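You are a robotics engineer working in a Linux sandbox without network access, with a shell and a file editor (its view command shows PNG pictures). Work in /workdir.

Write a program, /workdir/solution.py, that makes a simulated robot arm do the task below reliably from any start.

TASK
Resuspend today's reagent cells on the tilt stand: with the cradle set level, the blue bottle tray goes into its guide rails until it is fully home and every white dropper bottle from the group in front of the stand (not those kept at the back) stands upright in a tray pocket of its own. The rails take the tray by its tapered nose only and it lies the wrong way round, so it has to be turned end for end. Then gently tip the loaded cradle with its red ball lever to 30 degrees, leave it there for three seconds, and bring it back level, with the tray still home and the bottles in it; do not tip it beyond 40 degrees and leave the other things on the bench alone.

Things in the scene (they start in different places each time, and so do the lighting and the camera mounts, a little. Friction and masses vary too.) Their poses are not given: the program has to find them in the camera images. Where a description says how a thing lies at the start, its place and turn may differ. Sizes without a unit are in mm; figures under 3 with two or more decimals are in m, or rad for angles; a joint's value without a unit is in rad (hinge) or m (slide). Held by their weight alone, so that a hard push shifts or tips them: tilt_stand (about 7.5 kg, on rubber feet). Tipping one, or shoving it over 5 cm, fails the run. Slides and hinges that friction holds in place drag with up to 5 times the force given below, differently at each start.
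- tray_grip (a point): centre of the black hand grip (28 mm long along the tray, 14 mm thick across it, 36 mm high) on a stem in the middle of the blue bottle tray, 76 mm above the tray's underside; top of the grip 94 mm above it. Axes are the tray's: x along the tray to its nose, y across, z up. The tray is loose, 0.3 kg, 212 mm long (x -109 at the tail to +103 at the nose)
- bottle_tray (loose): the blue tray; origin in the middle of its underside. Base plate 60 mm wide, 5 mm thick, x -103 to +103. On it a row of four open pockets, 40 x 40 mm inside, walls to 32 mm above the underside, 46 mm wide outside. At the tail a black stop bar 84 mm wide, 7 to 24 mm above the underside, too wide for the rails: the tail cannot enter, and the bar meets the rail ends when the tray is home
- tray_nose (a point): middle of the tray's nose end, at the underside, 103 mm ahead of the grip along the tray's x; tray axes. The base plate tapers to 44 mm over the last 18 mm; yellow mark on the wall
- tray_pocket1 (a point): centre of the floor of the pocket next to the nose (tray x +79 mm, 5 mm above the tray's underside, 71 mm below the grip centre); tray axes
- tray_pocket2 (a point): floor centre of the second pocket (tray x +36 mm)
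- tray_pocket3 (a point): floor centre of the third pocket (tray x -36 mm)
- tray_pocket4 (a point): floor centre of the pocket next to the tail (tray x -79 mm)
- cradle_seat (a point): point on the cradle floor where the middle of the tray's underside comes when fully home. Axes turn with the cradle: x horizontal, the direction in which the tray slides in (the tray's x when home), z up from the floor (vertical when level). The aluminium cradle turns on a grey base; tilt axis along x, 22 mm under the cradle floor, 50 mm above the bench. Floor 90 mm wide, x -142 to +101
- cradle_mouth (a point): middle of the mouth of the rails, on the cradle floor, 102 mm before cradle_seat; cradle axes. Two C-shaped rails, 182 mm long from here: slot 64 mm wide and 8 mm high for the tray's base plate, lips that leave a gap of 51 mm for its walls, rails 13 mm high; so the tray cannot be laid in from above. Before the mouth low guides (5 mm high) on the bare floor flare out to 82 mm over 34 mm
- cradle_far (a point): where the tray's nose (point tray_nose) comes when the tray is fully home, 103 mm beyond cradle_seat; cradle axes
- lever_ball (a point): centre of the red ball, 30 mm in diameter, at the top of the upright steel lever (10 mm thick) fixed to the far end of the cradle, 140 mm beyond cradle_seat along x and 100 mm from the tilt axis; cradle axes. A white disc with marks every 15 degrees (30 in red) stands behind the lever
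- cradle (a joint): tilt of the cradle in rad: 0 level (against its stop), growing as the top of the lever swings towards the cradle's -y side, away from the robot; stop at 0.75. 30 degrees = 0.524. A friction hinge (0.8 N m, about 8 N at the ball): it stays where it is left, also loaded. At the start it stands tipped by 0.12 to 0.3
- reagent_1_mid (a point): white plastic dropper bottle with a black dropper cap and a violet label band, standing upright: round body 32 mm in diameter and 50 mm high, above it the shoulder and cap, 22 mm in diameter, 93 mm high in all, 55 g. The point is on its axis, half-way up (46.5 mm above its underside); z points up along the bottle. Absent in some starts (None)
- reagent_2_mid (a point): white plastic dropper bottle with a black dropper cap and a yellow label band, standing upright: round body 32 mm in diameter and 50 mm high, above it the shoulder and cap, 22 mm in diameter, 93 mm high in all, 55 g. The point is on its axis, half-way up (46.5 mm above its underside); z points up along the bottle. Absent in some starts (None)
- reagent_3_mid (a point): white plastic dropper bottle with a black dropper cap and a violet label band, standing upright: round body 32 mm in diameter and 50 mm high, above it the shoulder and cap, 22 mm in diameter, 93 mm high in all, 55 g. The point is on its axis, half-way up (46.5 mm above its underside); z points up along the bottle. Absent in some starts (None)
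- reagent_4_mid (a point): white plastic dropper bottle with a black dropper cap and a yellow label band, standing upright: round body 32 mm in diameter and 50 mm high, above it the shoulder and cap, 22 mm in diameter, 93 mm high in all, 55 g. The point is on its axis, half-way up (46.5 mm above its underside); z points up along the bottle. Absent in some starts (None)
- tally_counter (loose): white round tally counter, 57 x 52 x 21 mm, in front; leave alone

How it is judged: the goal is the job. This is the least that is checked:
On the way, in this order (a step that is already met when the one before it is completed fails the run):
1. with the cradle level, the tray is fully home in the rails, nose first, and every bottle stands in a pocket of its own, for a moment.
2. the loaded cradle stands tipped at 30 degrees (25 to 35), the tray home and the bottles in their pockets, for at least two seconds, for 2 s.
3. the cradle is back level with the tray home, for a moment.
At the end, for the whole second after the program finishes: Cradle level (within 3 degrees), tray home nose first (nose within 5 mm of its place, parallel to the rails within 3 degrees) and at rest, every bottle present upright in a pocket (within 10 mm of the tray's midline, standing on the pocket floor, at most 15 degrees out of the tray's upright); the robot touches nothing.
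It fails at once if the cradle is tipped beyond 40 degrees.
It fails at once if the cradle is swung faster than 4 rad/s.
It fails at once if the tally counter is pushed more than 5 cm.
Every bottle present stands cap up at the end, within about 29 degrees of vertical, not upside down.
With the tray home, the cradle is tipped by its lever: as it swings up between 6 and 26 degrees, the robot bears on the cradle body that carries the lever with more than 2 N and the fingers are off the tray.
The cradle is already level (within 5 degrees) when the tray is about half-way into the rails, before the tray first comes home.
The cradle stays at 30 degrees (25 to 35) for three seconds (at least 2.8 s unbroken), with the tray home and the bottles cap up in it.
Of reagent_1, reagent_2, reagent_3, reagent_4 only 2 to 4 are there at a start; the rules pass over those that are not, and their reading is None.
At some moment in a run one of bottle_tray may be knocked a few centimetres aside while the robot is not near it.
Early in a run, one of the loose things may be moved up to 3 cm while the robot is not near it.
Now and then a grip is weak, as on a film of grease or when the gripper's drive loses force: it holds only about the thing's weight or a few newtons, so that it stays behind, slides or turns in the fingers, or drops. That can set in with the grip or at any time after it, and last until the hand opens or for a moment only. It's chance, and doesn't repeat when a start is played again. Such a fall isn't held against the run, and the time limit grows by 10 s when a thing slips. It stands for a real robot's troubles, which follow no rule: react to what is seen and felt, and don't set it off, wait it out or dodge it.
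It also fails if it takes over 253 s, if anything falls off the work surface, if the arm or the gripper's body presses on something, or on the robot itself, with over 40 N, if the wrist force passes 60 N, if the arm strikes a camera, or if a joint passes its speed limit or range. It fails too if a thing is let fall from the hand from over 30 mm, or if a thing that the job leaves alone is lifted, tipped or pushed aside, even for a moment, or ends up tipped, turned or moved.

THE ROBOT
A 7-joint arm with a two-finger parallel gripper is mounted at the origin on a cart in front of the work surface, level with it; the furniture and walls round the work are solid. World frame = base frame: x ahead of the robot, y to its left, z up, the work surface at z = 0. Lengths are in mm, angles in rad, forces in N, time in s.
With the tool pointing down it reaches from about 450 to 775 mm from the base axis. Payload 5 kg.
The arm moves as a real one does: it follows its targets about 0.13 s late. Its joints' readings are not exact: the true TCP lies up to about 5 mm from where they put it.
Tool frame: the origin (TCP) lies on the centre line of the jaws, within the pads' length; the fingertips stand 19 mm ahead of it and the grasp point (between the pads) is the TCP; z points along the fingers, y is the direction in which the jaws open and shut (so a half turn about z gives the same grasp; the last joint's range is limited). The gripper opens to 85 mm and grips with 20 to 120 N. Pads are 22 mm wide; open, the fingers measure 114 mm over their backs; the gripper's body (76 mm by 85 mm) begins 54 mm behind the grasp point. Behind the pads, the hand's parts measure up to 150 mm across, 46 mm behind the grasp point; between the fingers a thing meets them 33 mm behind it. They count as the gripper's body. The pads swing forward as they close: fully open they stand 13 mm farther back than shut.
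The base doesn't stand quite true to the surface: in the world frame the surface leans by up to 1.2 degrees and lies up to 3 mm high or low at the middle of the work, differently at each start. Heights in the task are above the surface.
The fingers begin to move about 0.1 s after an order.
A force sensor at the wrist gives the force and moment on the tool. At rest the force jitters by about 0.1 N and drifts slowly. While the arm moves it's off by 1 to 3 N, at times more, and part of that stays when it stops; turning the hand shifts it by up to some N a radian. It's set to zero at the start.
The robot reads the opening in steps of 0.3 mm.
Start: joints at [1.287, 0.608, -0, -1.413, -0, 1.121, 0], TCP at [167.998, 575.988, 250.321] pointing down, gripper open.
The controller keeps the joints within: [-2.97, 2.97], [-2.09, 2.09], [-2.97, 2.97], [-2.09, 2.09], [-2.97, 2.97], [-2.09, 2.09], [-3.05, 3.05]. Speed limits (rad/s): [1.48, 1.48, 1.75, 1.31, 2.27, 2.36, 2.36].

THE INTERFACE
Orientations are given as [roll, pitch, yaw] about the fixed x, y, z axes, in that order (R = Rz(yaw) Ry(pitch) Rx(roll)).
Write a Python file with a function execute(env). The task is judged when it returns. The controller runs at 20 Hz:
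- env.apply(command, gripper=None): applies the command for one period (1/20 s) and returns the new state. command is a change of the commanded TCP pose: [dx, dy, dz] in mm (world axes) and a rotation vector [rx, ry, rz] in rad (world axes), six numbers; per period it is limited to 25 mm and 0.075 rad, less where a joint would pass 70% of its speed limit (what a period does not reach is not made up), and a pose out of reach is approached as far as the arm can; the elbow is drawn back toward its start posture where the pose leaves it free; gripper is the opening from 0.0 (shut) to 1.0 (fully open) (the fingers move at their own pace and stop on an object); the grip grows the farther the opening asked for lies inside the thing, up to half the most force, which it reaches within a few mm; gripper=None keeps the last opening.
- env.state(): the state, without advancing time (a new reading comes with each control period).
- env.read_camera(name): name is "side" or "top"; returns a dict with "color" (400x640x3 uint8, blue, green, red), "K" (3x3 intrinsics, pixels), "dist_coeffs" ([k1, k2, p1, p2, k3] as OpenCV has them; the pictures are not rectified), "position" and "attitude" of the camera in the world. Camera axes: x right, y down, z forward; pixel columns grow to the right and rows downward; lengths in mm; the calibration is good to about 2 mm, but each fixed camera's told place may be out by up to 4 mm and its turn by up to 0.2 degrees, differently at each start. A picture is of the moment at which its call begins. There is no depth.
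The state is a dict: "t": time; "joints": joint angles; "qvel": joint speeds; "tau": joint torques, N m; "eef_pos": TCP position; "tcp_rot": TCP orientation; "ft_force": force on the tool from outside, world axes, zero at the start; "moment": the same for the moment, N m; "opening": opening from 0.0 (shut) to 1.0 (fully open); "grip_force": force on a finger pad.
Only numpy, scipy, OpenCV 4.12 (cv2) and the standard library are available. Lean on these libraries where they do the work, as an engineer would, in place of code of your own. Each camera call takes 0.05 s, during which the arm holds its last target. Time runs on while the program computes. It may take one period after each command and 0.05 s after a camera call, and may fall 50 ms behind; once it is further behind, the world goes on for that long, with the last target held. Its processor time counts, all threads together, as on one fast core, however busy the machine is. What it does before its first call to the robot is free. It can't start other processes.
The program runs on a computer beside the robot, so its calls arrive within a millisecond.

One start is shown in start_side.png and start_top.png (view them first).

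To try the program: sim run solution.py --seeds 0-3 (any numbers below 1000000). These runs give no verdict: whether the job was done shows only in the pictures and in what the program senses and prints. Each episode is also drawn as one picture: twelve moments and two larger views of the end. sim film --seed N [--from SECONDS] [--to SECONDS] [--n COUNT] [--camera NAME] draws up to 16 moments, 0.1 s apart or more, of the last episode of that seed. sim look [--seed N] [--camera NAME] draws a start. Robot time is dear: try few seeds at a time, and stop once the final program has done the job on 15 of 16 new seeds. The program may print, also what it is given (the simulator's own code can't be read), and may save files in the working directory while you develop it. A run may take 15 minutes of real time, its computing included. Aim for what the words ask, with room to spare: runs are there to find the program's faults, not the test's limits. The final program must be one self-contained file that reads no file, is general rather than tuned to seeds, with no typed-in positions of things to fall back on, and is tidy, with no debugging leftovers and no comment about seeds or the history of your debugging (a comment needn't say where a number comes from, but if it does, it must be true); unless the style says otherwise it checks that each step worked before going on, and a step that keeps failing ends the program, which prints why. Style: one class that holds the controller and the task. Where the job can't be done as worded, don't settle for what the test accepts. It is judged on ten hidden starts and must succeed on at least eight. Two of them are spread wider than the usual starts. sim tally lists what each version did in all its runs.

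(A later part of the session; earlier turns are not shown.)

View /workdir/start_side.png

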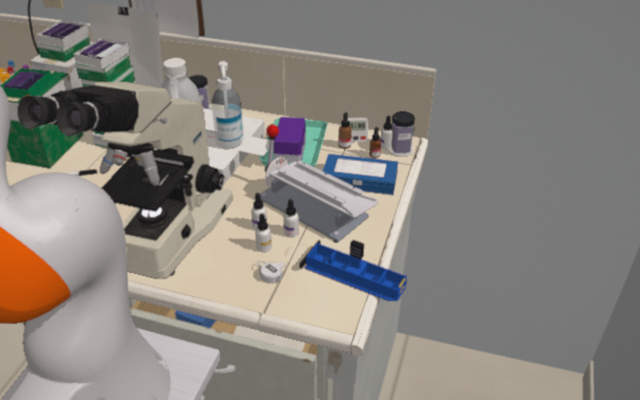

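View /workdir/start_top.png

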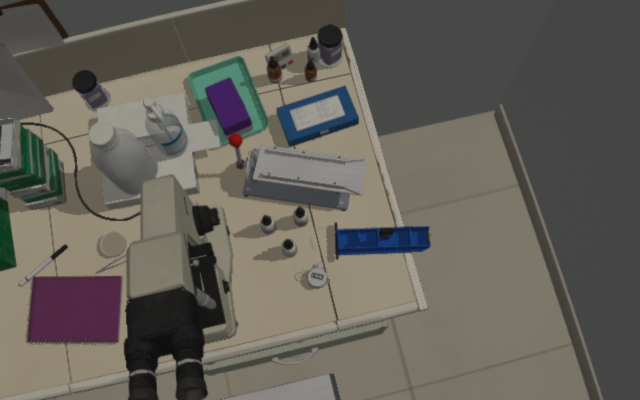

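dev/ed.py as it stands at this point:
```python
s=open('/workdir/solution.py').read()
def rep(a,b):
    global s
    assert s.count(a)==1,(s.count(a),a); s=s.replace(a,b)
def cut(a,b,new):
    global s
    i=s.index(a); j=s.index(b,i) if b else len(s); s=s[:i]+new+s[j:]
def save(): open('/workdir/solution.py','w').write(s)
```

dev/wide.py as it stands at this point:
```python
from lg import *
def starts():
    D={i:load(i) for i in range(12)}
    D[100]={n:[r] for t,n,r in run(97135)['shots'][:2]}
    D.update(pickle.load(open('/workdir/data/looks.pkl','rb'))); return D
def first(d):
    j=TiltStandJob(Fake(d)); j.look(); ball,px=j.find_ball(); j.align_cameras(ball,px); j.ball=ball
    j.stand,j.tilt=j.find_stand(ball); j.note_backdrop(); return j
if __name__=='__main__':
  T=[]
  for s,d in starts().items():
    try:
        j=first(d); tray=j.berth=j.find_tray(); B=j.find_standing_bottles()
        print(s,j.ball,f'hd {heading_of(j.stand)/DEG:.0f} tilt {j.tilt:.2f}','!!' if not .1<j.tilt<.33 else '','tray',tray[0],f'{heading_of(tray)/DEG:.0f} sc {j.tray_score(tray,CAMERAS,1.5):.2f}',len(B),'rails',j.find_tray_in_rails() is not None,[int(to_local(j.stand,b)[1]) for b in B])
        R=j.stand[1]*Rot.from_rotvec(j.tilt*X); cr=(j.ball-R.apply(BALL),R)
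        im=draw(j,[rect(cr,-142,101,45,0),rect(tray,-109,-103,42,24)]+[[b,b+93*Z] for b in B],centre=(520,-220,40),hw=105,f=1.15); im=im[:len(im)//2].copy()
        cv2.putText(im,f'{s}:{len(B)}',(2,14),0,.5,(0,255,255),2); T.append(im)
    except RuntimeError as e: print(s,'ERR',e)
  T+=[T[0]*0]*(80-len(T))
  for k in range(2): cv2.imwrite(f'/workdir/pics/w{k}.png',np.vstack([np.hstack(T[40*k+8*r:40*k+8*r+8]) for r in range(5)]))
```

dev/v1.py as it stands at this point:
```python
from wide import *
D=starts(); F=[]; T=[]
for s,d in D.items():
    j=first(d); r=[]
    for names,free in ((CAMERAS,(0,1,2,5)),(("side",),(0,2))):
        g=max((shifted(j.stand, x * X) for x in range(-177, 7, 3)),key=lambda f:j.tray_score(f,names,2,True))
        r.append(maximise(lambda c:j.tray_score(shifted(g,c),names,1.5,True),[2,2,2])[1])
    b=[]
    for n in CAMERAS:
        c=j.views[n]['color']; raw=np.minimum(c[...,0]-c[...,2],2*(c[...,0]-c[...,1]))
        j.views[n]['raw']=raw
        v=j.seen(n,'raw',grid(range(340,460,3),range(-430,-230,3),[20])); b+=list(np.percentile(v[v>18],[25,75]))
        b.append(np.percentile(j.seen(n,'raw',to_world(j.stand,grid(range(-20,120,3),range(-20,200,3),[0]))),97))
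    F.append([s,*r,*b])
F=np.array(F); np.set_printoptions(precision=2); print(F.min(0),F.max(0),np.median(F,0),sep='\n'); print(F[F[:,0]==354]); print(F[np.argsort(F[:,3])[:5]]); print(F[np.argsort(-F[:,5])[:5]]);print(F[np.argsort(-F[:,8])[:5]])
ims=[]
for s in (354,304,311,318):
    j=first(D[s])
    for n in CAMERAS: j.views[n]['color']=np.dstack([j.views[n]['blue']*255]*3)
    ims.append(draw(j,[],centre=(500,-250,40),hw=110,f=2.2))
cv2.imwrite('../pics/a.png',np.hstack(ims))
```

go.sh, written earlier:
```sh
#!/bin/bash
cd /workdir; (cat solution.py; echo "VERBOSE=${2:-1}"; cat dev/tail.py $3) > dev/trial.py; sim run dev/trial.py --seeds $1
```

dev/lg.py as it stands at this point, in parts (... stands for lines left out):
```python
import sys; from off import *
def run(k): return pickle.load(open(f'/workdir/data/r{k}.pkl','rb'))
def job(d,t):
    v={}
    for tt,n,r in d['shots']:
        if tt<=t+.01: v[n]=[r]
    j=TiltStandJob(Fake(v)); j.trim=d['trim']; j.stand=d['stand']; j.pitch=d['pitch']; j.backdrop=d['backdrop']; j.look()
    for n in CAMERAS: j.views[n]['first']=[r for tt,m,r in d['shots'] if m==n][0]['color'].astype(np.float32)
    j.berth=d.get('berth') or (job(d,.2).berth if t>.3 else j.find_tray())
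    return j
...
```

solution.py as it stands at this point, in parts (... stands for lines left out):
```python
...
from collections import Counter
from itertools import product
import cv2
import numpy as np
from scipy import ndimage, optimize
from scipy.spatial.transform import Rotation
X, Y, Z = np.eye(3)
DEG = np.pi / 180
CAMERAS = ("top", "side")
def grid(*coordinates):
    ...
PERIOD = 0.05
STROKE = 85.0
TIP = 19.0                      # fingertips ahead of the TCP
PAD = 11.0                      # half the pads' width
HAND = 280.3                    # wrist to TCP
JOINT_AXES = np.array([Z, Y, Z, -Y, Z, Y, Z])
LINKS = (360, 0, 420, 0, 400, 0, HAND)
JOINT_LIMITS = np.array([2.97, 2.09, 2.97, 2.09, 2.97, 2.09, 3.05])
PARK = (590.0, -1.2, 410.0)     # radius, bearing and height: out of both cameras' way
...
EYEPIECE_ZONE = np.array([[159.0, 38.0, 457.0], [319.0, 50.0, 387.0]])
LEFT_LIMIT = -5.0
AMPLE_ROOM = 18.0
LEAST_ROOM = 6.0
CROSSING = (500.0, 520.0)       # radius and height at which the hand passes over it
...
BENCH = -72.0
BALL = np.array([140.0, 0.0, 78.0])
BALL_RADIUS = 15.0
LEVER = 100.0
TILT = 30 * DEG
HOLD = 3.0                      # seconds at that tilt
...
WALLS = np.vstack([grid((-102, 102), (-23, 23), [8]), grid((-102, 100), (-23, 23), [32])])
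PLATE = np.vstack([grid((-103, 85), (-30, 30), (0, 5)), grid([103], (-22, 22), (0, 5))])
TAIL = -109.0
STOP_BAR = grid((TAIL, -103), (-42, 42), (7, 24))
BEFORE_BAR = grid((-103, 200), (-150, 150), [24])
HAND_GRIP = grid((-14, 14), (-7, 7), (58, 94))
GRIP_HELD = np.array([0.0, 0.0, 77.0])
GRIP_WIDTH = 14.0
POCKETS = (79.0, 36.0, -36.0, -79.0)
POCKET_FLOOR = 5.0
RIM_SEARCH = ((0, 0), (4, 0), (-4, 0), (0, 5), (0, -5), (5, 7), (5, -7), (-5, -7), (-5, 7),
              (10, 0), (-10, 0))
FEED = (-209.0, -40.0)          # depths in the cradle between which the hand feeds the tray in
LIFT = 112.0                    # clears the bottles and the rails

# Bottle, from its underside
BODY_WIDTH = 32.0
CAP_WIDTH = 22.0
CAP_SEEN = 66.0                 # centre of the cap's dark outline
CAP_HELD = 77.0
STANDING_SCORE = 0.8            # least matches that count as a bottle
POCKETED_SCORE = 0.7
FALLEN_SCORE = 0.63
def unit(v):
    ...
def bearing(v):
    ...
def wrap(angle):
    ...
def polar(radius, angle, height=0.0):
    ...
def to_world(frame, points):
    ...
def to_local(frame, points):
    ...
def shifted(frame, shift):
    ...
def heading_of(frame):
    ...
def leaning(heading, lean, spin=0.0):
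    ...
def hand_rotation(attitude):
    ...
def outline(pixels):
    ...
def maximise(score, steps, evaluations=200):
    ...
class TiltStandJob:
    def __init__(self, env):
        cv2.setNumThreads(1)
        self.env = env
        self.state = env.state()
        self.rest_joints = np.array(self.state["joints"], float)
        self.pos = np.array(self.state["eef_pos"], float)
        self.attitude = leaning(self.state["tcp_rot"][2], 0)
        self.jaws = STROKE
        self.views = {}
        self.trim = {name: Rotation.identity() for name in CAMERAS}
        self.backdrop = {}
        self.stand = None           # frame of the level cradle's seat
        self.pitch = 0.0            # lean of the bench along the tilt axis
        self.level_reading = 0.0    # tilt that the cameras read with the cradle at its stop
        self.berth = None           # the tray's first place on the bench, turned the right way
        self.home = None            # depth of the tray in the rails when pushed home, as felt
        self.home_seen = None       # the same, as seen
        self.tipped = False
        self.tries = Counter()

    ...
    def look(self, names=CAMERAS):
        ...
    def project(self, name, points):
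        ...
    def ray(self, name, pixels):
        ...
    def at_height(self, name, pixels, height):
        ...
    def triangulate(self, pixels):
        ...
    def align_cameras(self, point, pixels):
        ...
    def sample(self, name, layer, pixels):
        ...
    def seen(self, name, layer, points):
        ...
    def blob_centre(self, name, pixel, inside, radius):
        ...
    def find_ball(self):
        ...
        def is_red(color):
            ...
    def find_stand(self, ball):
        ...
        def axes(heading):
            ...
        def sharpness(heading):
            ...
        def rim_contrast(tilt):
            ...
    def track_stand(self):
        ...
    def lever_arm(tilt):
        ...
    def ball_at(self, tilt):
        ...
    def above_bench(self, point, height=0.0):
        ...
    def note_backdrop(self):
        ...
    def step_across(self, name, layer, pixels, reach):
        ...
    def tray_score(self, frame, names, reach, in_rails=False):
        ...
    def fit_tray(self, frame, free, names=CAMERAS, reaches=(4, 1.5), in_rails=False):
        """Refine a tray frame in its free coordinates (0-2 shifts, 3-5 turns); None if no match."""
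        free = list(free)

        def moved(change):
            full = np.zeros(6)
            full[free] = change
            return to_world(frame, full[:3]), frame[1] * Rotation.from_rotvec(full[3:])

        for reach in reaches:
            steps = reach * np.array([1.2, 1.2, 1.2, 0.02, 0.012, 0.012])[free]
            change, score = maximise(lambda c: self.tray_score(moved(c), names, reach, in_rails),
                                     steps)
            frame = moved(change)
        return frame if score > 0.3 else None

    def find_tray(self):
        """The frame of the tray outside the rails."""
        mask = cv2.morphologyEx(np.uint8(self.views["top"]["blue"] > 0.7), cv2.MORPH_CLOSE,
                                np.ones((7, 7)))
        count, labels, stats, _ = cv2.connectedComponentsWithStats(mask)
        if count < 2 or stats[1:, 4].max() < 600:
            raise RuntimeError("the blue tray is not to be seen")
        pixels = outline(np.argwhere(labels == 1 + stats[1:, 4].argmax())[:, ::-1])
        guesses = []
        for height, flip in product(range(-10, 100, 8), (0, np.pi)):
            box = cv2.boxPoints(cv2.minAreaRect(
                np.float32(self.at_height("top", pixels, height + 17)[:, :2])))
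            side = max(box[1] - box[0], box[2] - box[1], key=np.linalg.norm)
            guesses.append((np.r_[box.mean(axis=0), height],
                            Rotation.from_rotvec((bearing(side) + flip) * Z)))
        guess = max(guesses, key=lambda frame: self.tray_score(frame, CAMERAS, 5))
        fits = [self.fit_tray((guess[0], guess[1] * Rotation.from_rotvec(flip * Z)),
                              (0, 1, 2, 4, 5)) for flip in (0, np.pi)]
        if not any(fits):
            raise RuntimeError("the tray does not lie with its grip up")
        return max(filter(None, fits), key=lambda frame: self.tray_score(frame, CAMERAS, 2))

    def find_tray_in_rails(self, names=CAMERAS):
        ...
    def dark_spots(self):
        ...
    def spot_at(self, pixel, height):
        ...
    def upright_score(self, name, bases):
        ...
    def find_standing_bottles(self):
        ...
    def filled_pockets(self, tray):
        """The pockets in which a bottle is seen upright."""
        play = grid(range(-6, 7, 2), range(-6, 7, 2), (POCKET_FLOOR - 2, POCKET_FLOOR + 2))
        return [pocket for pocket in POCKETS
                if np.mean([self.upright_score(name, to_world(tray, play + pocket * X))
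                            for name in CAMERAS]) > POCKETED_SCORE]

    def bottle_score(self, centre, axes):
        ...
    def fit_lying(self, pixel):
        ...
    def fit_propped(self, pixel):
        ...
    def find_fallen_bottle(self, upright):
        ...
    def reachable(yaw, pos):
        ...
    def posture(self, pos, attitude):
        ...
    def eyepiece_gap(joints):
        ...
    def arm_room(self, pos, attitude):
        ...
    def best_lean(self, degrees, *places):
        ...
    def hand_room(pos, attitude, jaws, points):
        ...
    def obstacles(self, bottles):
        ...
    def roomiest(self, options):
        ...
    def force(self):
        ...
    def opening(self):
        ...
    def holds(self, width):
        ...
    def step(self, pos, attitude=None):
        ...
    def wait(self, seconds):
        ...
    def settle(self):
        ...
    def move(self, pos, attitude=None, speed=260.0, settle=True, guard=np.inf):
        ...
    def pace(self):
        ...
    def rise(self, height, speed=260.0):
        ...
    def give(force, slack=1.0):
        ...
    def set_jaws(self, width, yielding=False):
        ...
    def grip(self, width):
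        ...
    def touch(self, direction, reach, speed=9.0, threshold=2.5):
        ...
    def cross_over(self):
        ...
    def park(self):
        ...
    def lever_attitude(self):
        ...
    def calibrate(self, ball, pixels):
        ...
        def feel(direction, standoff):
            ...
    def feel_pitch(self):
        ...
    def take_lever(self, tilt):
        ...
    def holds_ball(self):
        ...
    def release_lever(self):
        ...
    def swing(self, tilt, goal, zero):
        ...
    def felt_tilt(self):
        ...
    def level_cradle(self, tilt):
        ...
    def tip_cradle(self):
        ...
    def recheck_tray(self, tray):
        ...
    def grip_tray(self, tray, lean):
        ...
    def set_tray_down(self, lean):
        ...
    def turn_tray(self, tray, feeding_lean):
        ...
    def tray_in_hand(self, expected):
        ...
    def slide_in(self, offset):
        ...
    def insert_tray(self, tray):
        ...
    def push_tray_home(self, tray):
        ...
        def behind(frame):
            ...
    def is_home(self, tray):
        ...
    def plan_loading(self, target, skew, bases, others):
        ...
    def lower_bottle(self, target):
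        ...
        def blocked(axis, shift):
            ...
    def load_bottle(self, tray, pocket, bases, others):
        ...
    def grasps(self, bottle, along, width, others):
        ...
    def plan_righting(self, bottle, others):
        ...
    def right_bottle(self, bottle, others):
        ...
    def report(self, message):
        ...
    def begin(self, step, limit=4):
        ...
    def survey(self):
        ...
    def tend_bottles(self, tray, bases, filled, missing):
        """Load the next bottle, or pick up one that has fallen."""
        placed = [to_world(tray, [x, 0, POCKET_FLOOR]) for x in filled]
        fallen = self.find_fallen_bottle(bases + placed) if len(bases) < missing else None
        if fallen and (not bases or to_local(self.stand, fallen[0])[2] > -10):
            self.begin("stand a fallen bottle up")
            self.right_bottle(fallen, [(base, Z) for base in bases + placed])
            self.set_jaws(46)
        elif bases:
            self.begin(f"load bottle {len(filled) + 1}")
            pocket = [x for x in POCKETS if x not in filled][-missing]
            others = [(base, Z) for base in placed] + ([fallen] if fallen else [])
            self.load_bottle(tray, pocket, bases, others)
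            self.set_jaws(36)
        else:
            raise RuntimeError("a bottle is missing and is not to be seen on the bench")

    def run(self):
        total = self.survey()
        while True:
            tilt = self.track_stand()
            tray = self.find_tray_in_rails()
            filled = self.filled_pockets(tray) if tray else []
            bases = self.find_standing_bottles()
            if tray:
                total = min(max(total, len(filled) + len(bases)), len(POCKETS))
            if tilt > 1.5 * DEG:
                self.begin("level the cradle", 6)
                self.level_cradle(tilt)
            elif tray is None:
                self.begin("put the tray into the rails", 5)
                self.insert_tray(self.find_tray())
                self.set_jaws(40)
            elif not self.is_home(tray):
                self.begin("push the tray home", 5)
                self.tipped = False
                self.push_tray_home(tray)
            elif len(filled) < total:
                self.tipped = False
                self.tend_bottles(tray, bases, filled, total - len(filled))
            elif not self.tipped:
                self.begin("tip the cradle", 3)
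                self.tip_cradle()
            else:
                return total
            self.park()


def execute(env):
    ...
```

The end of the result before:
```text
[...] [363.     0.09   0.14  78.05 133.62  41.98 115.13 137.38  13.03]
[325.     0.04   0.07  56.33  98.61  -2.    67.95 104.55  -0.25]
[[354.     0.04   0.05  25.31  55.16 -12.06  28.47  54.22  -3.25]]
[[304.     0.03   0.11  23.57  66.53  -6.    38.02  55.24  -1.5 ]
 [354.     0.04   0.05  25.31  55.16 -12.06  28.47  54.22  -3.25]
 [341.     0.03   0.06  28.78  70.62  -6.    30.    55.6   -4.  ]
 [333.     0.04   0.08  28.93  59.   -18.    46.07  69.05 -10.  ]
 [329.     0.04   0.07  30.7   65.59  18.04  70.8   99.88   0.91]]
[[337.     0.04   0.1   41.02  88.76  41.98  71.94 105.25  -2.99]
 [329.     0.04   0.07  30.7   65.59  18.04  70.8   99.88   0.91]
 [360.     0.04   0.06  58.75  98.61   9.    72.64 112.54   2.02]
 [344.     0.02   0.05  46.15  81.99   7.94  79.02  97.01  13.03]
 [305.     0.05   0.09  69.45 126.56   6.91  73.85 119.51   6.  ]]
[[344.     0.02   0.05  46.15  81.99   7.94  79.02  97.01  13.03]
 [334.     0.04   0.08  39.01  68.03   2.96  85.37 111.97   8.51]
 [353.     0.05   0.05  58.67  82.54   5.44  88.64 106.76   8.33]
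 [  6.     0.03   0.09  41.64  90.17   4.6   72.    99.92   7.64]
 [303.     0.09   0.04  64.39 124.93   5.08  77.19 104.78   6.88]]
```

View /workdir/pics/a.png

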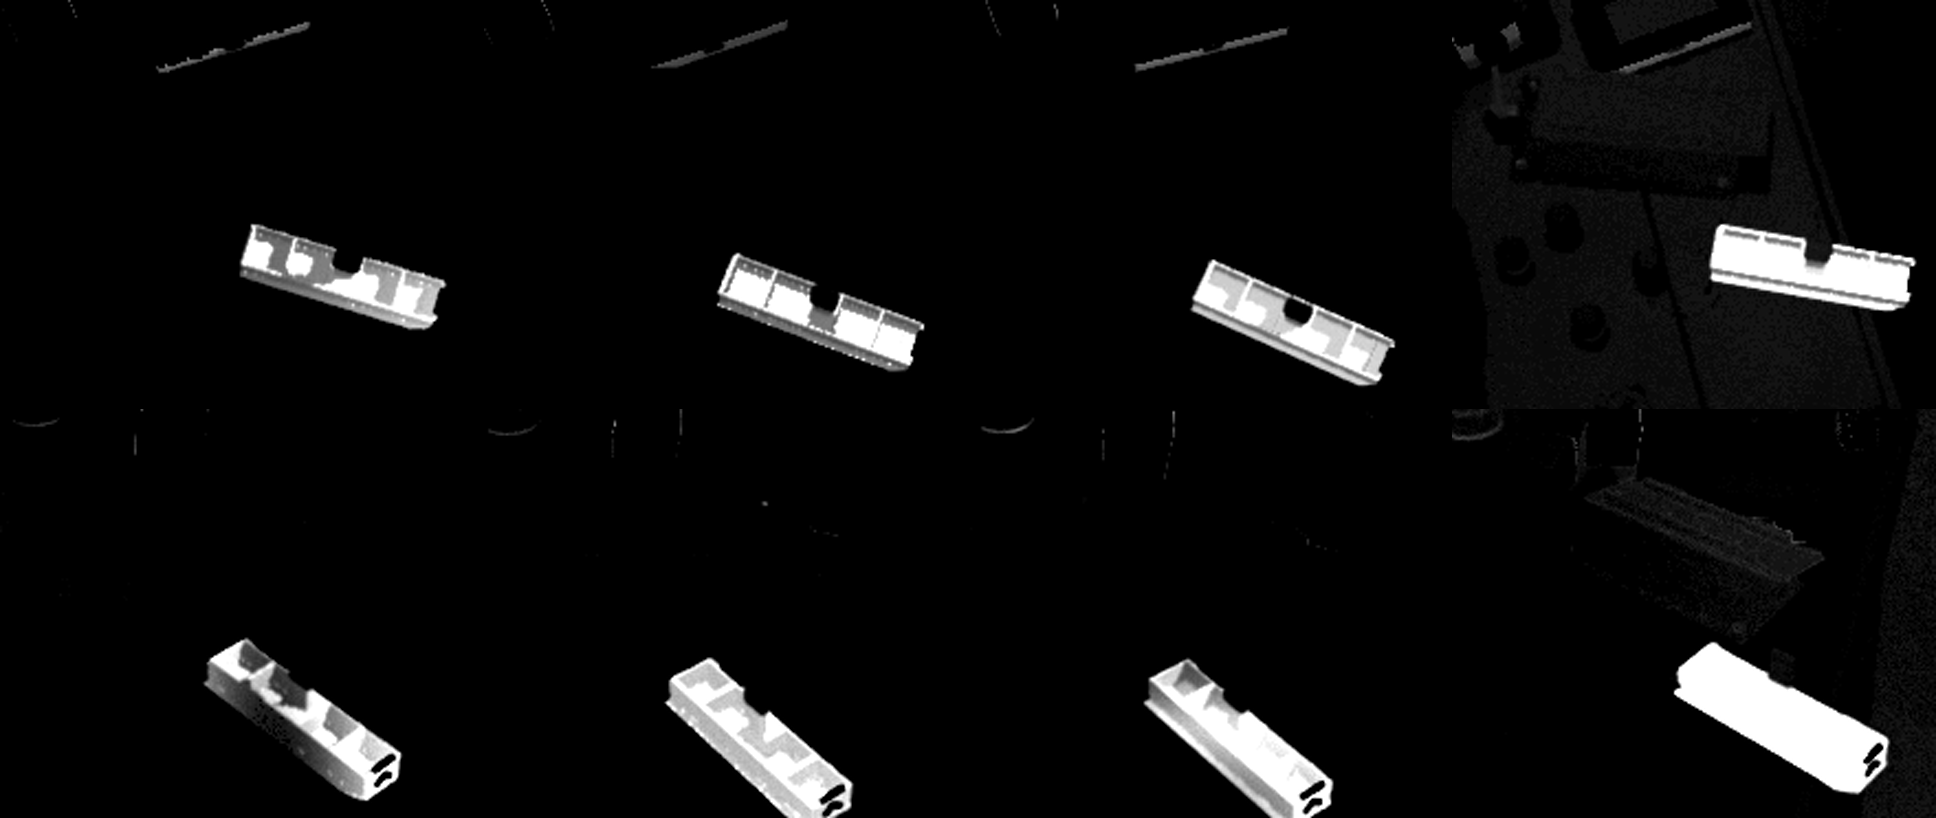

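```bash
cd /workdir/dev && python3 - <<'E'
from ed import *
cut('''        mask = cv2.morphologyEx(np.uint8(self.views["top"]["blue"] > 0.7)''','''            box = cv2.boxPoints(''','''        blobs = []
        for level in (0.35, 0.7):
            mask = cv2.morphologyEx(np.uint8(self.views["top"]["blue"] > level), cv2.MORPH_CLOSE,
                                    np.ones((7, 7)))
            count, labels, stats, _ = cv2.connectedComponentsWithStats(mask)
            if count > 1 and stats[1:, 4].max() > 600:
                blobs.append(outline(np.argwhere(labels == 1 + stats[1:, 4].argmax())[:, ::-1]))
        if not blobs:
            raise RuntimeError("the blue tray is not to be seen")
        guesses = []
        for pixels, height, flip in product(blobs, range(-10, 100, 8), (0, np.pi)):
''')
rep("return frame if score > 0.3 else None","return frame if score > TRAY_SCORE else None")
rep('''LIFT = 112.0                    # clears the bottles and the rails
''','''LIFT = 112.0                    # clears the bottles and the rails
TRAY_SCORE = 0.22               # least match that counts as the tray
''')
rep('''        """The pockets in which a bottle is seen upright."""''','''        """Of the pockets served so far, those in which a bottle is seen upright."""''')
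rep("        return [pocket for pocket in POCKETS\n","        return [pocket for pocket in self.served\n")
rep('''        self.tipped = False
        self.tries''','''        self.served = set()         # pockets that a bottle has been taken to
        self.tipped = False
        self.tries''')
rep('''            self.load_bottle(tray, pocket, bases, others)
''','''            self.load_bottle(tray, pocket, bases, others)
            self.served.add(pocket)
''')
save()
E
sed -i "s/j.backdrop=d\['backdrop'\]; j.look()/j.backdrop=d['backdrop']; j.served=set(POCKETS); j.look()/" lg.py
python3 wide.py | awk '{print}' | grep -E "ERR|!!|True|^(300|329|341|354|100) "
cat > dry.py <<'E'
from wide import *
for s,d in starts().items():
    j=first(d); tray=j.find_tray(); j.berth=tray[0],Rotation.from_rotvec(heading_of(tray)%np.pi*Z)
    t0=time.time(); B=j.find_standing_bottles(); dt=time.time()-t0; o=[]
    gap=min(min(np.linalg.norm(l-np.clip(l,lo,hi)) for lo,hi in (([-103,-30],[103,30]),([-109,-42],[-103,42]))) for l in [to_local(j.berth,b)[:2] for b in B])-16
    try:
        la=j.lever_attitude(); h=heading_of(j.stand)
        lean=j.best_lean((30,26,34,22,38,18,14,10,6),*((to_world(j.stand,GRIP_HELD+x*X),h) for x in FEED))
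        P=j.obstacles([(b,Z) for b in B])[-60*len(B):]
        rest=to_world(j.berth,GRIP_HELD)
        hr=min(j.hand_room(rest,leaning(heading_of(j.berth),l),50,P) for l in (0,lean))
        lr=min(j.hand_room(j.ball_at(0)-hand_rotation(la).apply([0,0,k]),la,w,P) for k,w in ((0,58),(47,58)))
        ar=j.arm_room(rest,leaning(heading_of(j.berth),lean))
        placed=[]
        while B:
            p=POCKETS[-len(B)]; tg=to_world(j.stand,[p,0,5])+CAP_HELD*Z
            b,pk,pl=j.plan_loading(tg,18*DEG*(p==79),B,placed); B=[x for x in B if x is not b]
            o.append(f"r{np.hypot(*b[:2]):.0f} l{np.hypot(*pk[:2])/DEG:.0f} h{j.hand_room(b+77*Z,pk,42,j.obstacles([(x,Z) for x in B]+placed)):.0f} a{j.arm_room(b+77*Z,pk):.0f},{j.arm_room(np.r_[b[:2],215],pk):.0f}"); placed.append((tg-77*Z,Z))
    except RuntimeError as e: o.append(f'ERR {e}')
    print(s,f'{dt:.2f}s berthgap {gap:.0f} hand {hr:.0f} arm {ar:.0f} lever {lr:.0f} feed {lean/DEG:.0f} |',' | '.join(o))
E
python3 dry.py
```

View /workdir/pics/w0.png

View /workdir/pics/w1.png

```text
3 [626.2 -83.6 151. ] hd 73 tilt 0.08 !! tray [ 371.2 -335.6   -6.4] -121 sc 0.68 4 rails False [107, 167, 117, 190]
100 [650.2 -85.9 142.2] hd 74 tilt 0.24  tray [ 403.6 -310.    -1.4] -112 sc 0.60 2 rails False [155, 121]
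300 [670.5 -69.1 146.4] hd 77 tilt 0.28  tray [ 388.2 -337.6  -10.1] -103 sc 0.51 4 rails False [196, 139, 267, 132]
329 [ 605.  -116.8  151.7] hd 79 tilt 0.12  tray [ 388.9 -316.4   -3.9] -97 sc 0.51 3 rails False [71, 109, 179]
341 [653.5 -87.7 146.9] hd 73 tilt 0.24  tray [ 383.8 -328.7   -5. ] -97 sc 0.52 3 rails False [177, 128, 190]
354 [648.1 -77.3 147.4] hd 76 tilt 0.23  tray [ 416.3 -333.4   -8.9] -119 sc 0.36 2 rails False [161, 139]
0 0.06s berthgap 77 hand 151 arm 42 lever 119 feed 30 | r479 l34 h19 a31,28 | r439 l34 h43 a21,24
1 0.07s berthgap 67 hand 143 arm 44 lever 75 feed 30 | r458 l34 h21 a31,32 | r530 l34 h20 a33,29 | r516 l34 h15 a26,25 | r439 l34 h43 a21,24
2 0.07s berthgap 34 hand 28 arm 44 lever 76 feed 30 | r532 l34 h18 a34,30 | r459 l34 h43 a32,31 | r543 l34 h17 a24,23 | r426 l34 h117 a29,32
3 0.06s berthgap 57 hand 129 arm 46 lever 76 feed 30 | r448 l34 h15 a26,29 | r508 l34 h21 a34,30 | r427 l34 h18 a28,29 | r501 l34 h24 a26,25
4 0.06s berthgap 38 hand 116 arm 44 lever 78 feed 30 | r516 l34 h21 a38,33 | r440 l34 h31 a21,24 | r435 l34 h28 a18,22 | r483 l34 h26 a24,25
5 0.05s berthgap 45 hand 120 arm 46 lever 76 feed 30 | r501 l34 h16 a32,29 | r443 l34 h16 a23,26 | r494 l34 h24 a33,30 | r429 l34 h31 a24,27
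6 0.05s berthgap 37 hand 114 arm 41 lever 81 feed 30 | r480 l34 h61 a36,32 | r510 l34 h46 a24,24
7 0.06s berthgap 37 hand 112 arm 40 lever 107 feed 30 | r445 l34 h24 a24,27 | r518 l34 h21 a33,29 | r432 l34 h19 a17,20 | r483 l34 h23 a24,25
8 0.05s berthgap 49 hand 118 arm 43 lever 88 feed 30 | r450 l34 h22 a27,30 | r524 l34 h26 a35,31 | r489 l34 h13 a15,17 | r426 l34 h47 a27,29
9 0.06s berthgap 54 hand 130 arm 44 lever 59 feed 30 | r519 l34 h22 a35,30 | r451 l34 h15 a27,28 | r523 l34 h19 a23,22
10 0.05s berthgap 58 hand 127 arm 39 lever 122 feed 30 | r522 l34 h21 a33,29 | r457 l34 h69 a31,30
11 0.07s berthgap 37 hand 113 arm 44 lever 76 feed 30 | r492 l34 h15 a37,32 | r427 l34 h62 a29,32 | r534 l34 h13 a31,27
100 0.06s berthgap 80 hand 155 arm 42 lever 70 feed 30 | r470 l34 h27 a32,30 | r508 l34 h31 a24,24
300 0.06s berthgap 32 hand 18 arm 43 lever 86 feed 30 | r428 l34 h171 a30,33 | r504 l34 h16 a24,23 | r445 l34 h27 a24,27 | r510 l34 h39 a25,24
301 0.06s berthgap 74 hand 131 arm 44 lever 88 feed 30 | r528 l34 h27 a31,28 | r424 l34 h35 a28,31 | r460 l34 h35 a28,28
302 0.06s berthgap 41 hand 116 arm 44 lever 77 feed 30 | r516 l34 h20 a37,32 | r452 l34 h31 a28,31 | r511 l34 h16 a24,24 | r428 l34 h44 a27,28
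303 0.07s berthgap 70 hand 145 arm 42 lever 117 feed 30 | r453 l34 h13 a29,31 | r514 l34 h29 a34,30 | r437 l34 h51 a20,23
304 0.07s berthgap 38 hand 103 arm 45 lever 108 feed 30 | r441 l34 h24 a22,25 | r518 l34 h38 a35,30 | r491 l34 h57 a28,27
305 0.05s berthgap 70 hand 145 arm 42 lever 63 feed 30 | r459 l34 h24 a32,33 | r428 l34 h28 a30,29 | r494 l34 h19 a24,25
306 0.06s berthgap 28 hand 9 arm 44 lever 75 feed 30 | r448 l34 h116 a26,29 | r521 l34 h19 a29,27 | r455 l34 h30 a27,28
307 0.06s berthgap 47 hand 122 arm 44 lever 141 feed 30 | r508 l34 h17 a28,26 | r456 l34 h32 a30,32 | r430 l34 h35 a25,27
308 0.05s berthgap 26 hand 99 arm 42 lever 82 feed 30 | r444 l34 h25 a23,27 | r512 l34 h27 a33,30 | r432 l34 h32 a30,29 | r500 l34 h34 a24,24
309 0.05s berthgap 44 hand 121 arm 44 lever 78 feed 30 | r454 l34 h18 a29,32 | r517 l34 h32 a33,29 | r519 l34 h28 a26,25 | r429 l34 h28 a24,27
310 0.06s berthgap 42 hand 117 arm 43 lever 106 feed 30 | r458 l34 h35 a31,34 | r486 l34 h11 a26,25 | r426 l34 h75 a29,30
311 0.07s berthgap 40 hand 115 arm 45 lever 65 feed 30 | r523 l34 h20 a21,22 | r529 l34 h12 a34,30 | r467 l34 h18 a32,29 | r426 l34 h79 a29,30
312 0.06s berthgap 91 hand 164 arm 45 lever 95 feed 30 | r458 l34 h13 a16,19 | r521 l34 h20 a34,30 | r497 l34 h41 a29,27
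313 0.05s berthgap 92 hand 166 arm 42 lever 94 feed 30 | r508 l34 h18 a27,26 | r430 l34 h31 a31,30 | r478 l34 h32 a25,26
314 0.06s berthgap 39 hand 45 arm 45 lever 88 feed 30 | r432 l34 h61 a17,20 | r484 l34 h58 a37,32 | r491 l34 h46 a27,26
315 0.05s berthgap 53 hand 126 arm 45 lever 66 feed 30 | r494 l34 h48 a36,31 | r535 l34 h19 a23,23 | r436 l34 h44 a19,22
316 0.07s berthgap 33 hand 32 arm 43 lever 97 feed 30 | r446 l34 h98 a25,28 | r516 l34 h18 a22,20 | r459 l34 h40 a32,33 | r506 l34 h40 a28,27
317 0.06s berthgap 70 hand 146 arm 43 lever 79 feed 30 | r461 l34 h8 a33,32 | r519 l34 h21 a34,30 | r438 l34 h21 a20,23 | r513 l34 h21 a27,26
318 0.05s berthgap 46 hand 120 arm 44 lever 81 feed 30 | r490 l34 h32 a38,33 | r535 l34 h17 a27,25 | r505 l34 h23 a22,23 | r429 l34 h81 a31,30
319 0.06s berthgap 34 hand 111 arm 43 lever 64 feed 30 | r471 l34 h27 a38,34 | r522 l34 h21 a33,29 | r458 l34 h24 a27,28 | r535 l34 h19 a20,21
320 0.05s berthgap 33 hand 107 arm 43 lever 89 feed 30 | r452 l34 h26 a28,31 | r527 l34 h23 a33,29 | r442 l34 h13 a22,26 | r507 l34 h35 a23,24
321 0.05s berthgap 40 hand 117 arm 41 lever 89 feed 30 | r459 l34 h14 a33,31 | r520 l34 h30 a32,28 | r428 l34 h30 a28,29 | r501 l34 h25 a22,23
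322 0.06s berthgap 43 hand 117 arm 44 lever 80 feed 30 | r455 l34 h75 a29,32 | r508 l34 h29 a25,24
323 0.06s berthgap 48 hand 85 arm 41 lever 75 feed 30 | r524 l34 h31 a39,33 | r518 l34 h26 a30,28 | r428 l34 h55 a28,29
324 0.05s berthgap 36 hand 112 arm 40 lever 117 feed 30 | r463 l34 h48 a34,33 | r452 l34 h42 a28,29
325 0.07s berthgap 68 hand 125 arm 45 lever 84 feed 30 | r537 l34 h17 a27,25 | r428 l34 h33 a30,33 | r442 l34 h75 a23,26
326 0.06s berthgap 38 hand 114 arm 43 lever 65 feed 30 | r503 l34 h26 a37,32 | r462 l34 h25 a32,30 | r507 l34 h22 a24,24
327 0.06s berthgap 79 hand 153 arm 41 lever 76 feed 30 | r503 l34 h27 a32,29 | r527 l34 h16 a23,23 | r446 l34 h39 a25,28
328 0.05s berthgap 30 hand 25 arm 40 lever 76 feed 30 | r429 l34 h121 a30,34 | r492 l34 h26 a27,26
329 0.05s berthgap 71 hand 142 arm 40 lever 43 feed 30 | r498 l34 h16 a26,25 | r428 l34 h79 a30,31 | r535 l34 h17 a27,28
330 0.07s berthgap 42 hand 60 arm 43 lever 61 feed 30 | r566 l34 h20 a42,36 | r494 l34 h71 a39,33 | r457 l34 h33 a28,28 | r542 l34 h17 a20,20
331 0.06s berthgap 49 hand 122 arm 42 lever 69 feed 30 | r536 l34 h20 a29,26 | r536 l34 h24 a21,21 | r441 l34 h26 a22,25 | r425 l34 h111 a28,31
332 0.07s berthgap 47 hand 121 arm 45 lever 77 feed 30 | r513 l34 h20 a38,32 | r452 l34 h27 a28,31 | r434 l34 h20 a18,21 | r503 l34 h27 a24,24
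333 0.06s berthgap 65 hand 128 arm 44 lever 84 feed 30 | r435 l34 h30 a19,22 | r534 l34 h13 a28,25 | r484 l34 h44 a32,29 | r501 l34 h27 a23,24
334 0.06s berthgap 50 hand 117 arm 44 lever 88 feed 30 | r537 l34 h19 a32,28 | r447 l34 h103 a25,28
335 0.09s berthgap 33 hand 14 arm 43 lever 73 feed 30 | r452 l34 h128 a28,31 | r537 l34 h16 a28,29 | r486 l34 h20 a21,21 | r430 l34 h77 a31,30
336 0.05s berthgap 91 hand 165 arm 45 lever 81 feed 30 | r510 l34 h17 a32,29 | r449 l34 h26 a26,29 | r523 l34 h28 a25,24
337 0.06s berthgap 31 hand 13 arm 41 lever 51 feed 30 | r434 l34 h142 a18,21 | r476 l34 h46 a33,30 | r526 l34 h15 a25,24
338 0.06s berthgap 100 hand 174 arm 45 lever 77 feed 30 | r448 l34 h14 a26,29 | r511 l34 h22 a30,28 | r444 l34 h7 a23,26 | r503 l34 h29 a23,24
339 0.05s berthgap 82 hand 151 arm 43 lever 115 feed 30 | r530 l34 h16 a33,29 | r475 l34 h16 a28,27 | r430 l34 h30 a24,27
340 0.05s berthgap 51 hand 125 arm 45 lever 63 feed 30 | r461 l34 h27 a33,33 | r504 l34 h18 a32,29 | r458 l34 h20 a29,28 | r522 l34 h21 a21,22
341 0.06s berthgap 52 hand 127 arm 41 lever 88 feed 30 | r451 l34 h25 a28,31 | r500 l34 h13 a18,18 | r437 l34 h64 a20,23
342 0.06s berthgap 30 hand 107 arm 40 lever 77 feed 30 | r469 l34 h12 a21,24 | r525 l34 h16 a33,29 | r443 l34 h17 a23,26 | r508 l34 h27 a24,24
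343 0.07s berthgap 39 hand 115 arm 40 lever 73 feed 30 | r462 l34 h15 a33,32 | r525 l34 h19 a33,30 | r514 l34 h20 a25,25 | r440 l34 h26 a21,24
344 0.06s berthgap 49 hand 117 arm 46 lever 133 feed 30 | r459 l34 h47 a32,34 | r468 l34 h73 a33,30
345 0.06s berthgap 38 hand 93 arm 43 lever 75 feed 30 | r453 l34 h32 a28,31 | r515 l34 h28 a31,28 | r438 l34 h40 a20,23 | r523 l34 h26 a21,22
346 0.05s berthgap 98 hand 172 arm 42 lever 91 feed 30 | r427 l34 h40 a29,31 | r475 l34 h28 a25,26
347 0.06s berthgap 24 hand 10 arm 43 lever 85 feed 30 | r445 l34 h97 a24,27 | r526 l34 h20 a31,28 | r500 l34 h25 a23,24 | r432 l34 h92 a17,20
348 0.06s berthgap 53 hand 128 arm 42 lever 84 feed 30 | r466 l34 h15 a36,33 | r519 l34 h27 a34,30 | r514 l34 h25 a27,26 | r441 l34 h32 a22,25
349 0.06s berthgap 74 hand 146 arm 41 lever 80 feed 30 | r529 l34 h20 a33,29 | r443 l34 h51 a24,26 | r539 l34 h19 a25,23 | r440 l34 h23 a22,24
350 0.05s berthgap 35 hand 22 arm 43 lever 84 feed 30 | r473 l34 h42 a33,30 | r429 l34 h148 a31,34 | r492 l34 h28 a24,25
351 0.05s berthgap 42 hand 97 arm 42 lever 78 feed 30 | r536 l34 h21 a37,32 | r469 l34 h18 a28,27 | r424 l34 h30 a28,29 | r506 l34 h36 a24,24
352 0.07s berthgap 72 hand 148 arm 42 lever 63 feed 30 | r460 l34 h13 a33,32 | r522 l34 h19 a32,28 | r523 l34 h19 a23,23 | r436 l34 h35 a19,22
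353 0.05s berthgap 100 hand 168 arm 41 lever 87 feed 30 | r525 l34 h18 a30,27 | r442 l34 h42 a22,26 | r509 l34 h35 a23,24
354 0.06s berthgap 68 hand 140 arm 44 lever 108 feed 30 | r488 l34 h22 a35,30 | r464 l34 h51 a30,28
355 0.06s berthgap 76 hand 142 arm 47 lever 68 feed 30 | r454 l34 h36 a29,32 | r460 l34 h30 a31,29 | r532 l34 h17 a22,22
356 0.05s berthgap 76 hand 143 arm 44 lever 81 feed 30 | r443 l34 h33 a23,26 | r501 l34 h39 a25,25
357 0.05s berthgap 41 hand 111 arm 45 lever 83 feed 30 | r435 l34 h25 a18,22 | r468 l34 h30 a36,32 | r469 l34 h45 a29,28
358 0.07s berthgap 27 hand 104 arm 44 lever 74 feed 30 | r461 l34 h19 a33,33 | r511 l34 h18 a33,29 | r432 l34 h15 a17,20 | r495 l34 h30 a25,25
359 0.06s berthgap 35 hand 112 arm 42 lever 71 feed 30 | r463 l34 h39 a34,32 | r439 l34 h13 a21,24 | r497 l34 h25 a23,24
360 0.06s berthgap 37 hand 114 arm 43 lever 79 feed 30 | r442 l34 h48 a22,25 | r529 l34 h17 a33,29 | r515 l34 h22 a27,25 | r432 l34 h43 a17,20
361 0.05s berthgap 43 hand 118 arm 43 lever 89 feed 30 | r485 l34 h21 a36,31 | r532 l34 h21 a29,26
362 0.06s berthgap 46 hand 106 arm 41 lever 81 feed 30 | r522 l34 h21 a36,31 | r442 l34 h50 a22,26 | r533 l34 h16 a27,25
363 0.05s berthgap 68 hand 144 arm 42 lever 97 feed 30 | r494 l34 h34 a34,30 | r489 l34 h51 a27,26
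```

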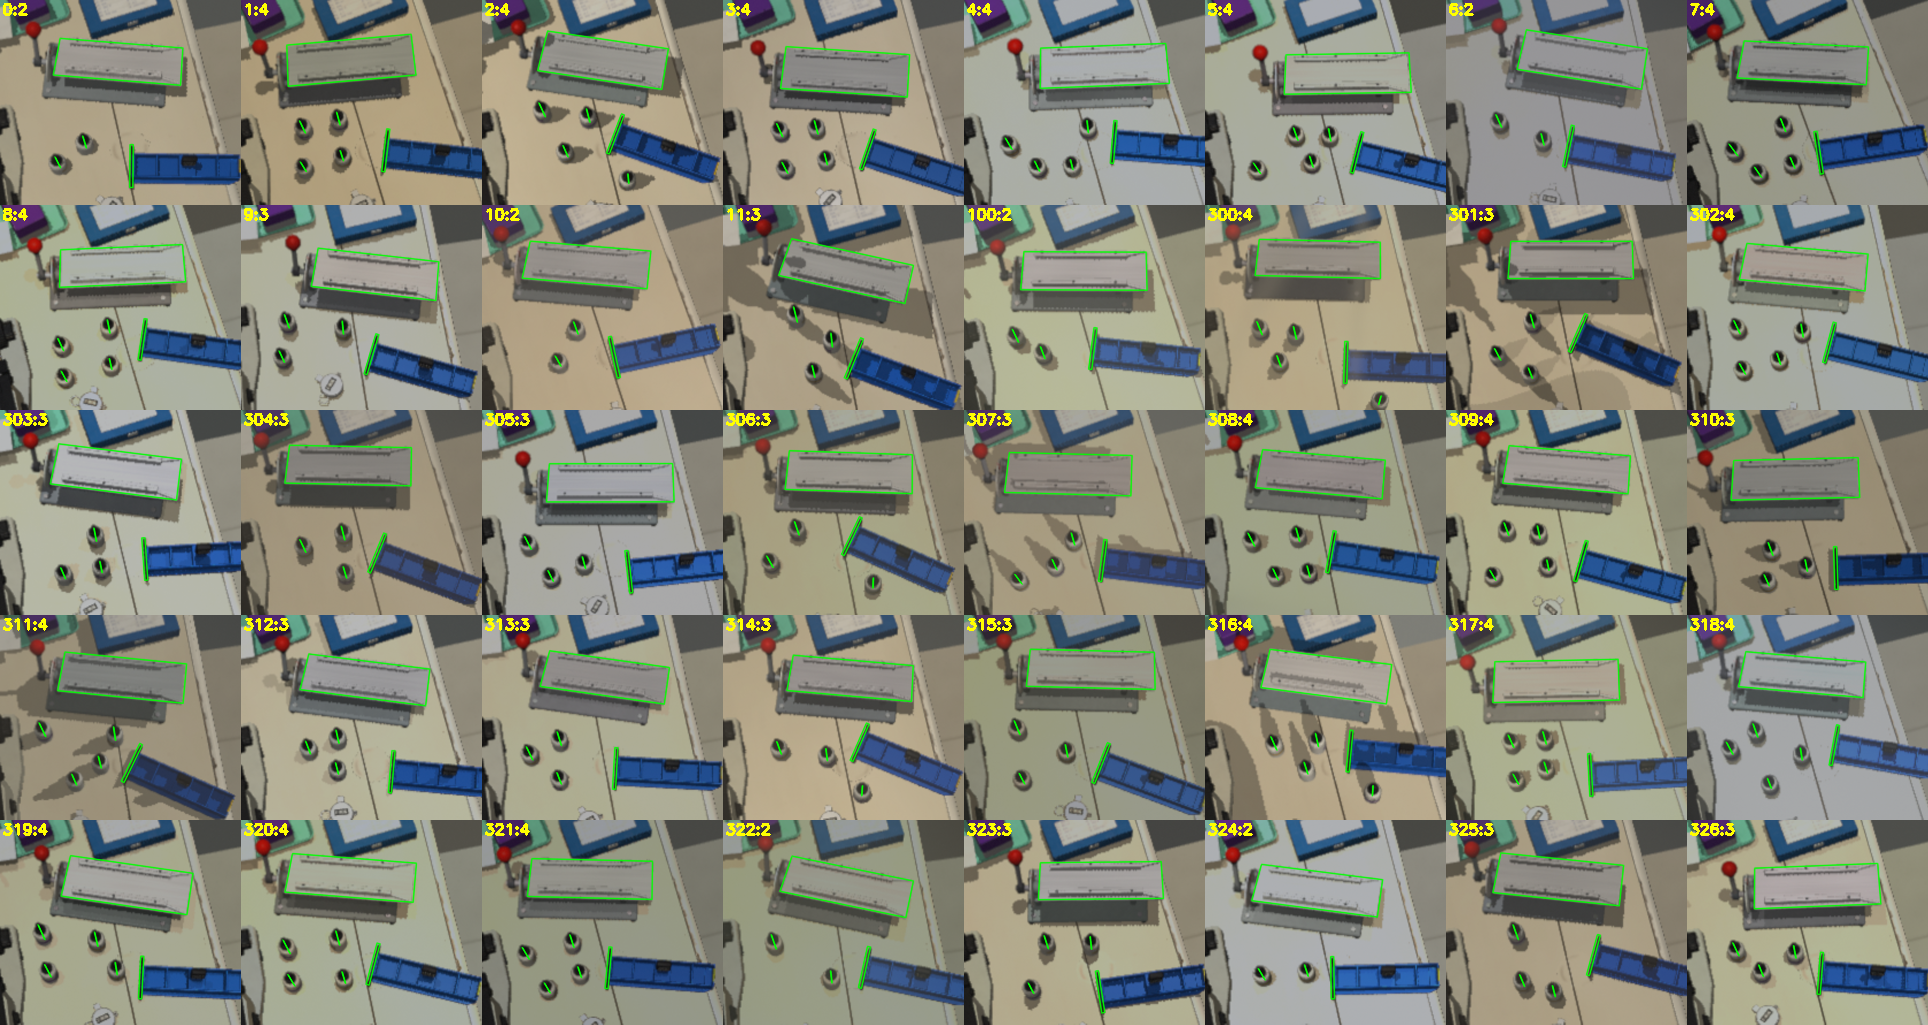

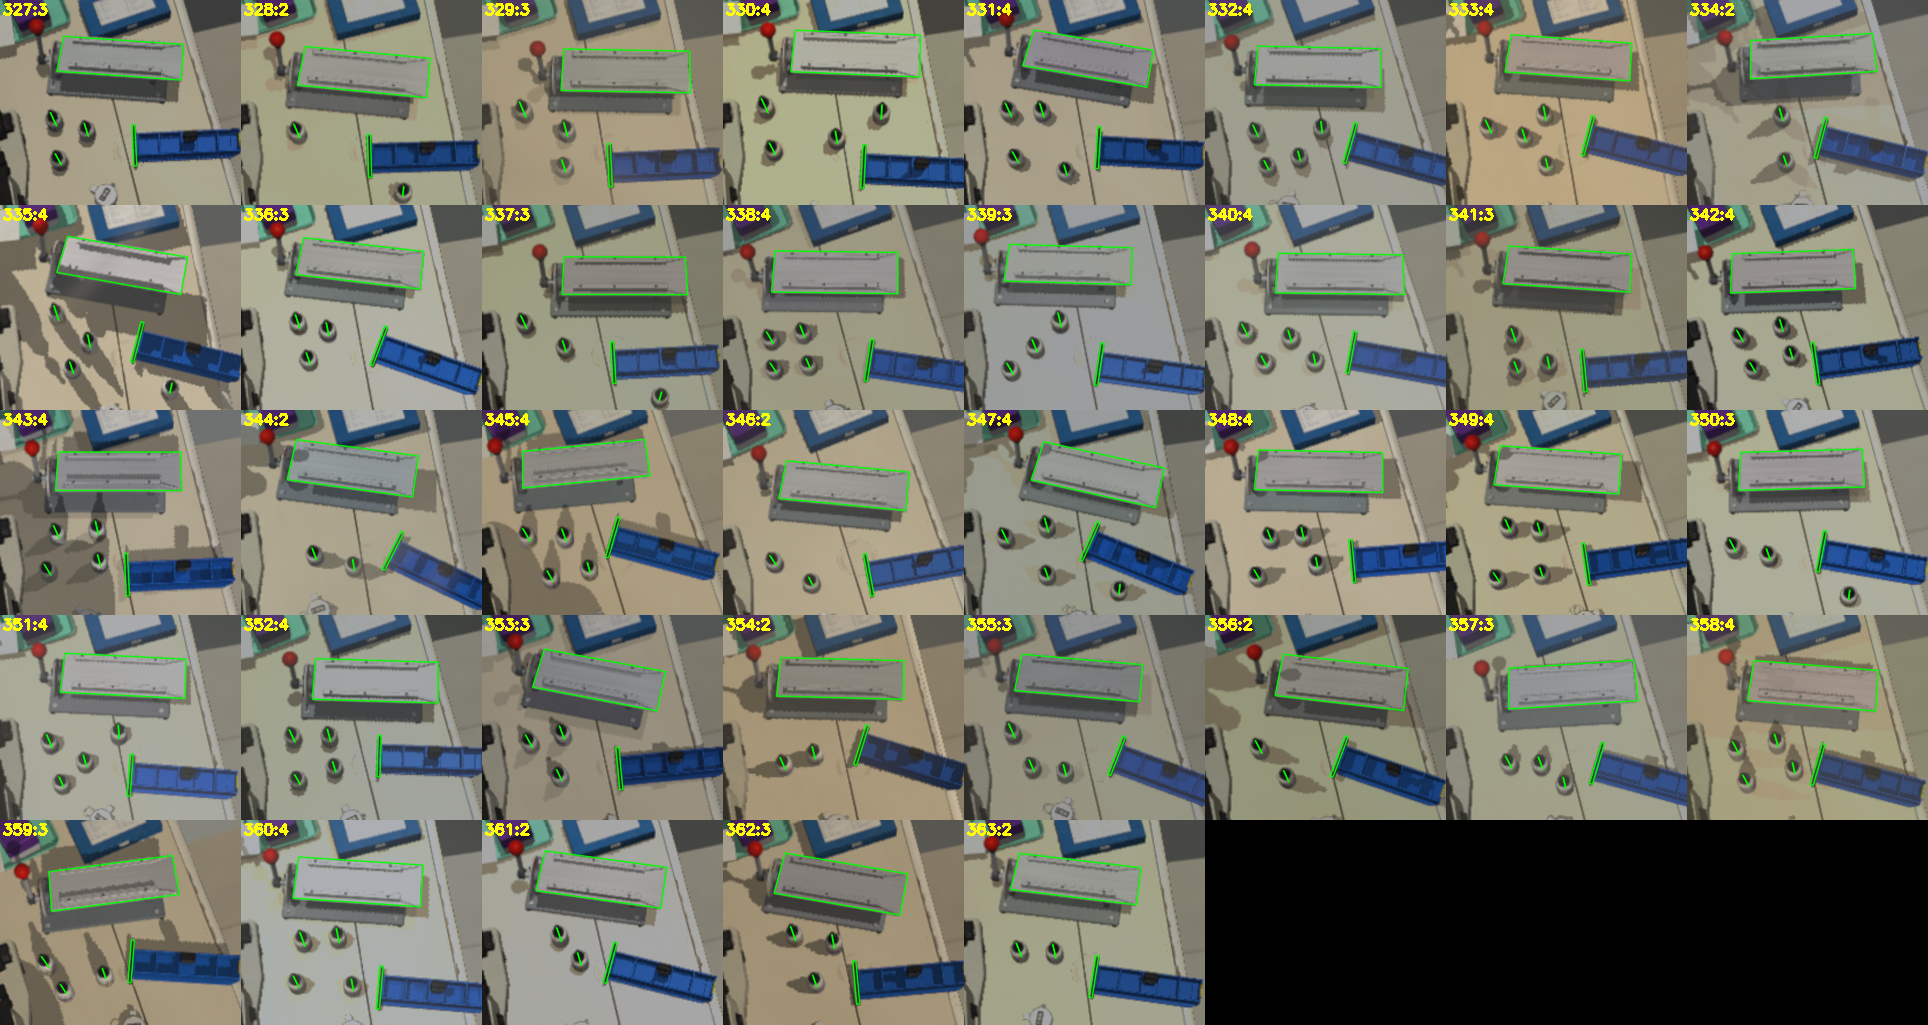

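```bash
cd /workdir/dev && cat > v1.py <<'E'
from wide import *
F=[]
for s,d in starts().items():
    j=first(d); t=j.find_tray()
    a=j.fit_tray(t,(0,1,5),['side']); b=j.fit_tray(t,(0,2,4),['side']); c=j.fit_tray(t,(0,1,5),['top'])
    F.append([s,np.linalg.norm(a[0]-t[0]),to_local(t,a[0])[0],np.linalg.norm(b[0]-t[0]),(b[1]*t[1].inv()).magnitude()/DEG,j.tray_score(b,['side'],1.5),np.linalg.norm(c[0]-t[0]),(c[1]*t[1].inv()).magnitude()/DEG])
F=np.array(F); np.set_printoptions(precision=2); print(np.median(F,0))
for k in (1,3,4): print(F[np.argsort(-F[:,k])[:3]])
print(F[np.argsort(F[:,5])[:3]])
E
python3 v1.py; cat > hook_stop.py <<'E'
def HOOK(j):
    def g(*a): raise RuntimeError('enough')
    j.feel_pitch=g
E
./go.sh 102 1 dev/hook_stop.py
```

```text
[325.     1.08  -0.27   1.3    0.26   0.65   0.91   0.1 ]
[[301.     6.39  -6.23   8.29   0.84   0.53   0.96   0.01]
 [314.     5.92  -5.84   6.86   0.44   0.62   1.12   0.25]
 [355.     5.18  -5.11   6.26   0.85   0.65   0.96   0.02]]
[[301.     6.39  -6.23   8.29   0.84   0.53   0.96   0.01]
 [314.     5.92  -5.84   6.86   0.44   0.62   1.12   0.25]
 [354.     2.79  -2.44   6.39   2.51   0.36   1.06   0.07]]
[[354.     2.79  -2.44   6.39   2.51   0.36   1.06   0.07]
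 [335.     5.05  -4.99   5.21   1.33   0.55   0.75   0.09]
 [300.     2.73  -2.65   2.93   1.2    0.65   1.33   0.36]]
[[354.     2.79  -2.44   6.39   2.51   0.36   1.06   0.07]
 [311.     1.73  -1.34   3.89   0.45   0.46   1.03   0.38]
 [ 10.     1.45   0.4    1.13   0.02   0.48   0.7    0.05]]
seed 102: ran (27.1 s, 0.35 s of it while the program computed)
  peaks (forces smoothed over 0.04 s; joint_speed as a share of its limit): {'wrist_N': 40.26, 'joint_speed': 0.52}
  printed:
     17.8 s: level the cradle, try 1
    id 18012 mingap (np.float64(16.6), 9.8, 'calibrate') {'level the cradle': 1}
    0.0-0.0 find_ball -> ([671.8 -94.5 135. ], {})
    0.0-0.0 find_stand -> (F([ 600.1 -217.    59.8] [69.1  0.   0. ] loc), 0.235)
    8.2-8.2 lever_attitude -> [0.6 0.4 0.9]
    11.0-13.6 touch -> [657.5 -82.  131.7] | Fmax 7 open 57.9 grip 0 loc[146.6  -5.4  71.9]
    14.9-15.3 touch -> [ 643.5 -111.   169.2] | Fmax 45 open 0.3 grip 18 loc[114.5  -2.7 109.4]
    16.2-17.5 touch -> [670.6 -78.7 168.6] | Fmax 9 open 0.0 grip 1 loc[154.3 -16.5 108.8]
    8.2-17.8 calibrate -> [663.1 -93.  147.3] | Fmax 45 open 0.0 grip 0
    17.8-17.8 find_stand -> (F([ 593.2 -216.2   71.6] [69.1  0.   0. ] loc[-1.7  6.8 11.9]), 0.215)
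    17.8-17.8 find_tray -> F([ 402.9 -328.5   -4.4] [-108.2    1.2    0. ] loc[-172.8  137.8  -76.1])
    17.8-17.8 lever_attitude -> [0.6 0.4 0.9]
    17.8-20.6 take_lever -> [-0.1  0.2 -0.5] | Fmax 37 open 28.1 grip 26
    20.6-24.6 swing -> True | Fmax 24 open 28.1 grip 25
    17.8-25.8 level_cradle -> None | Fmax 37 open 39.9 grip 0
    STOPPED enough
seed 102 drawn, picture: /workdir/pics/film_35_102.png
1 run
```

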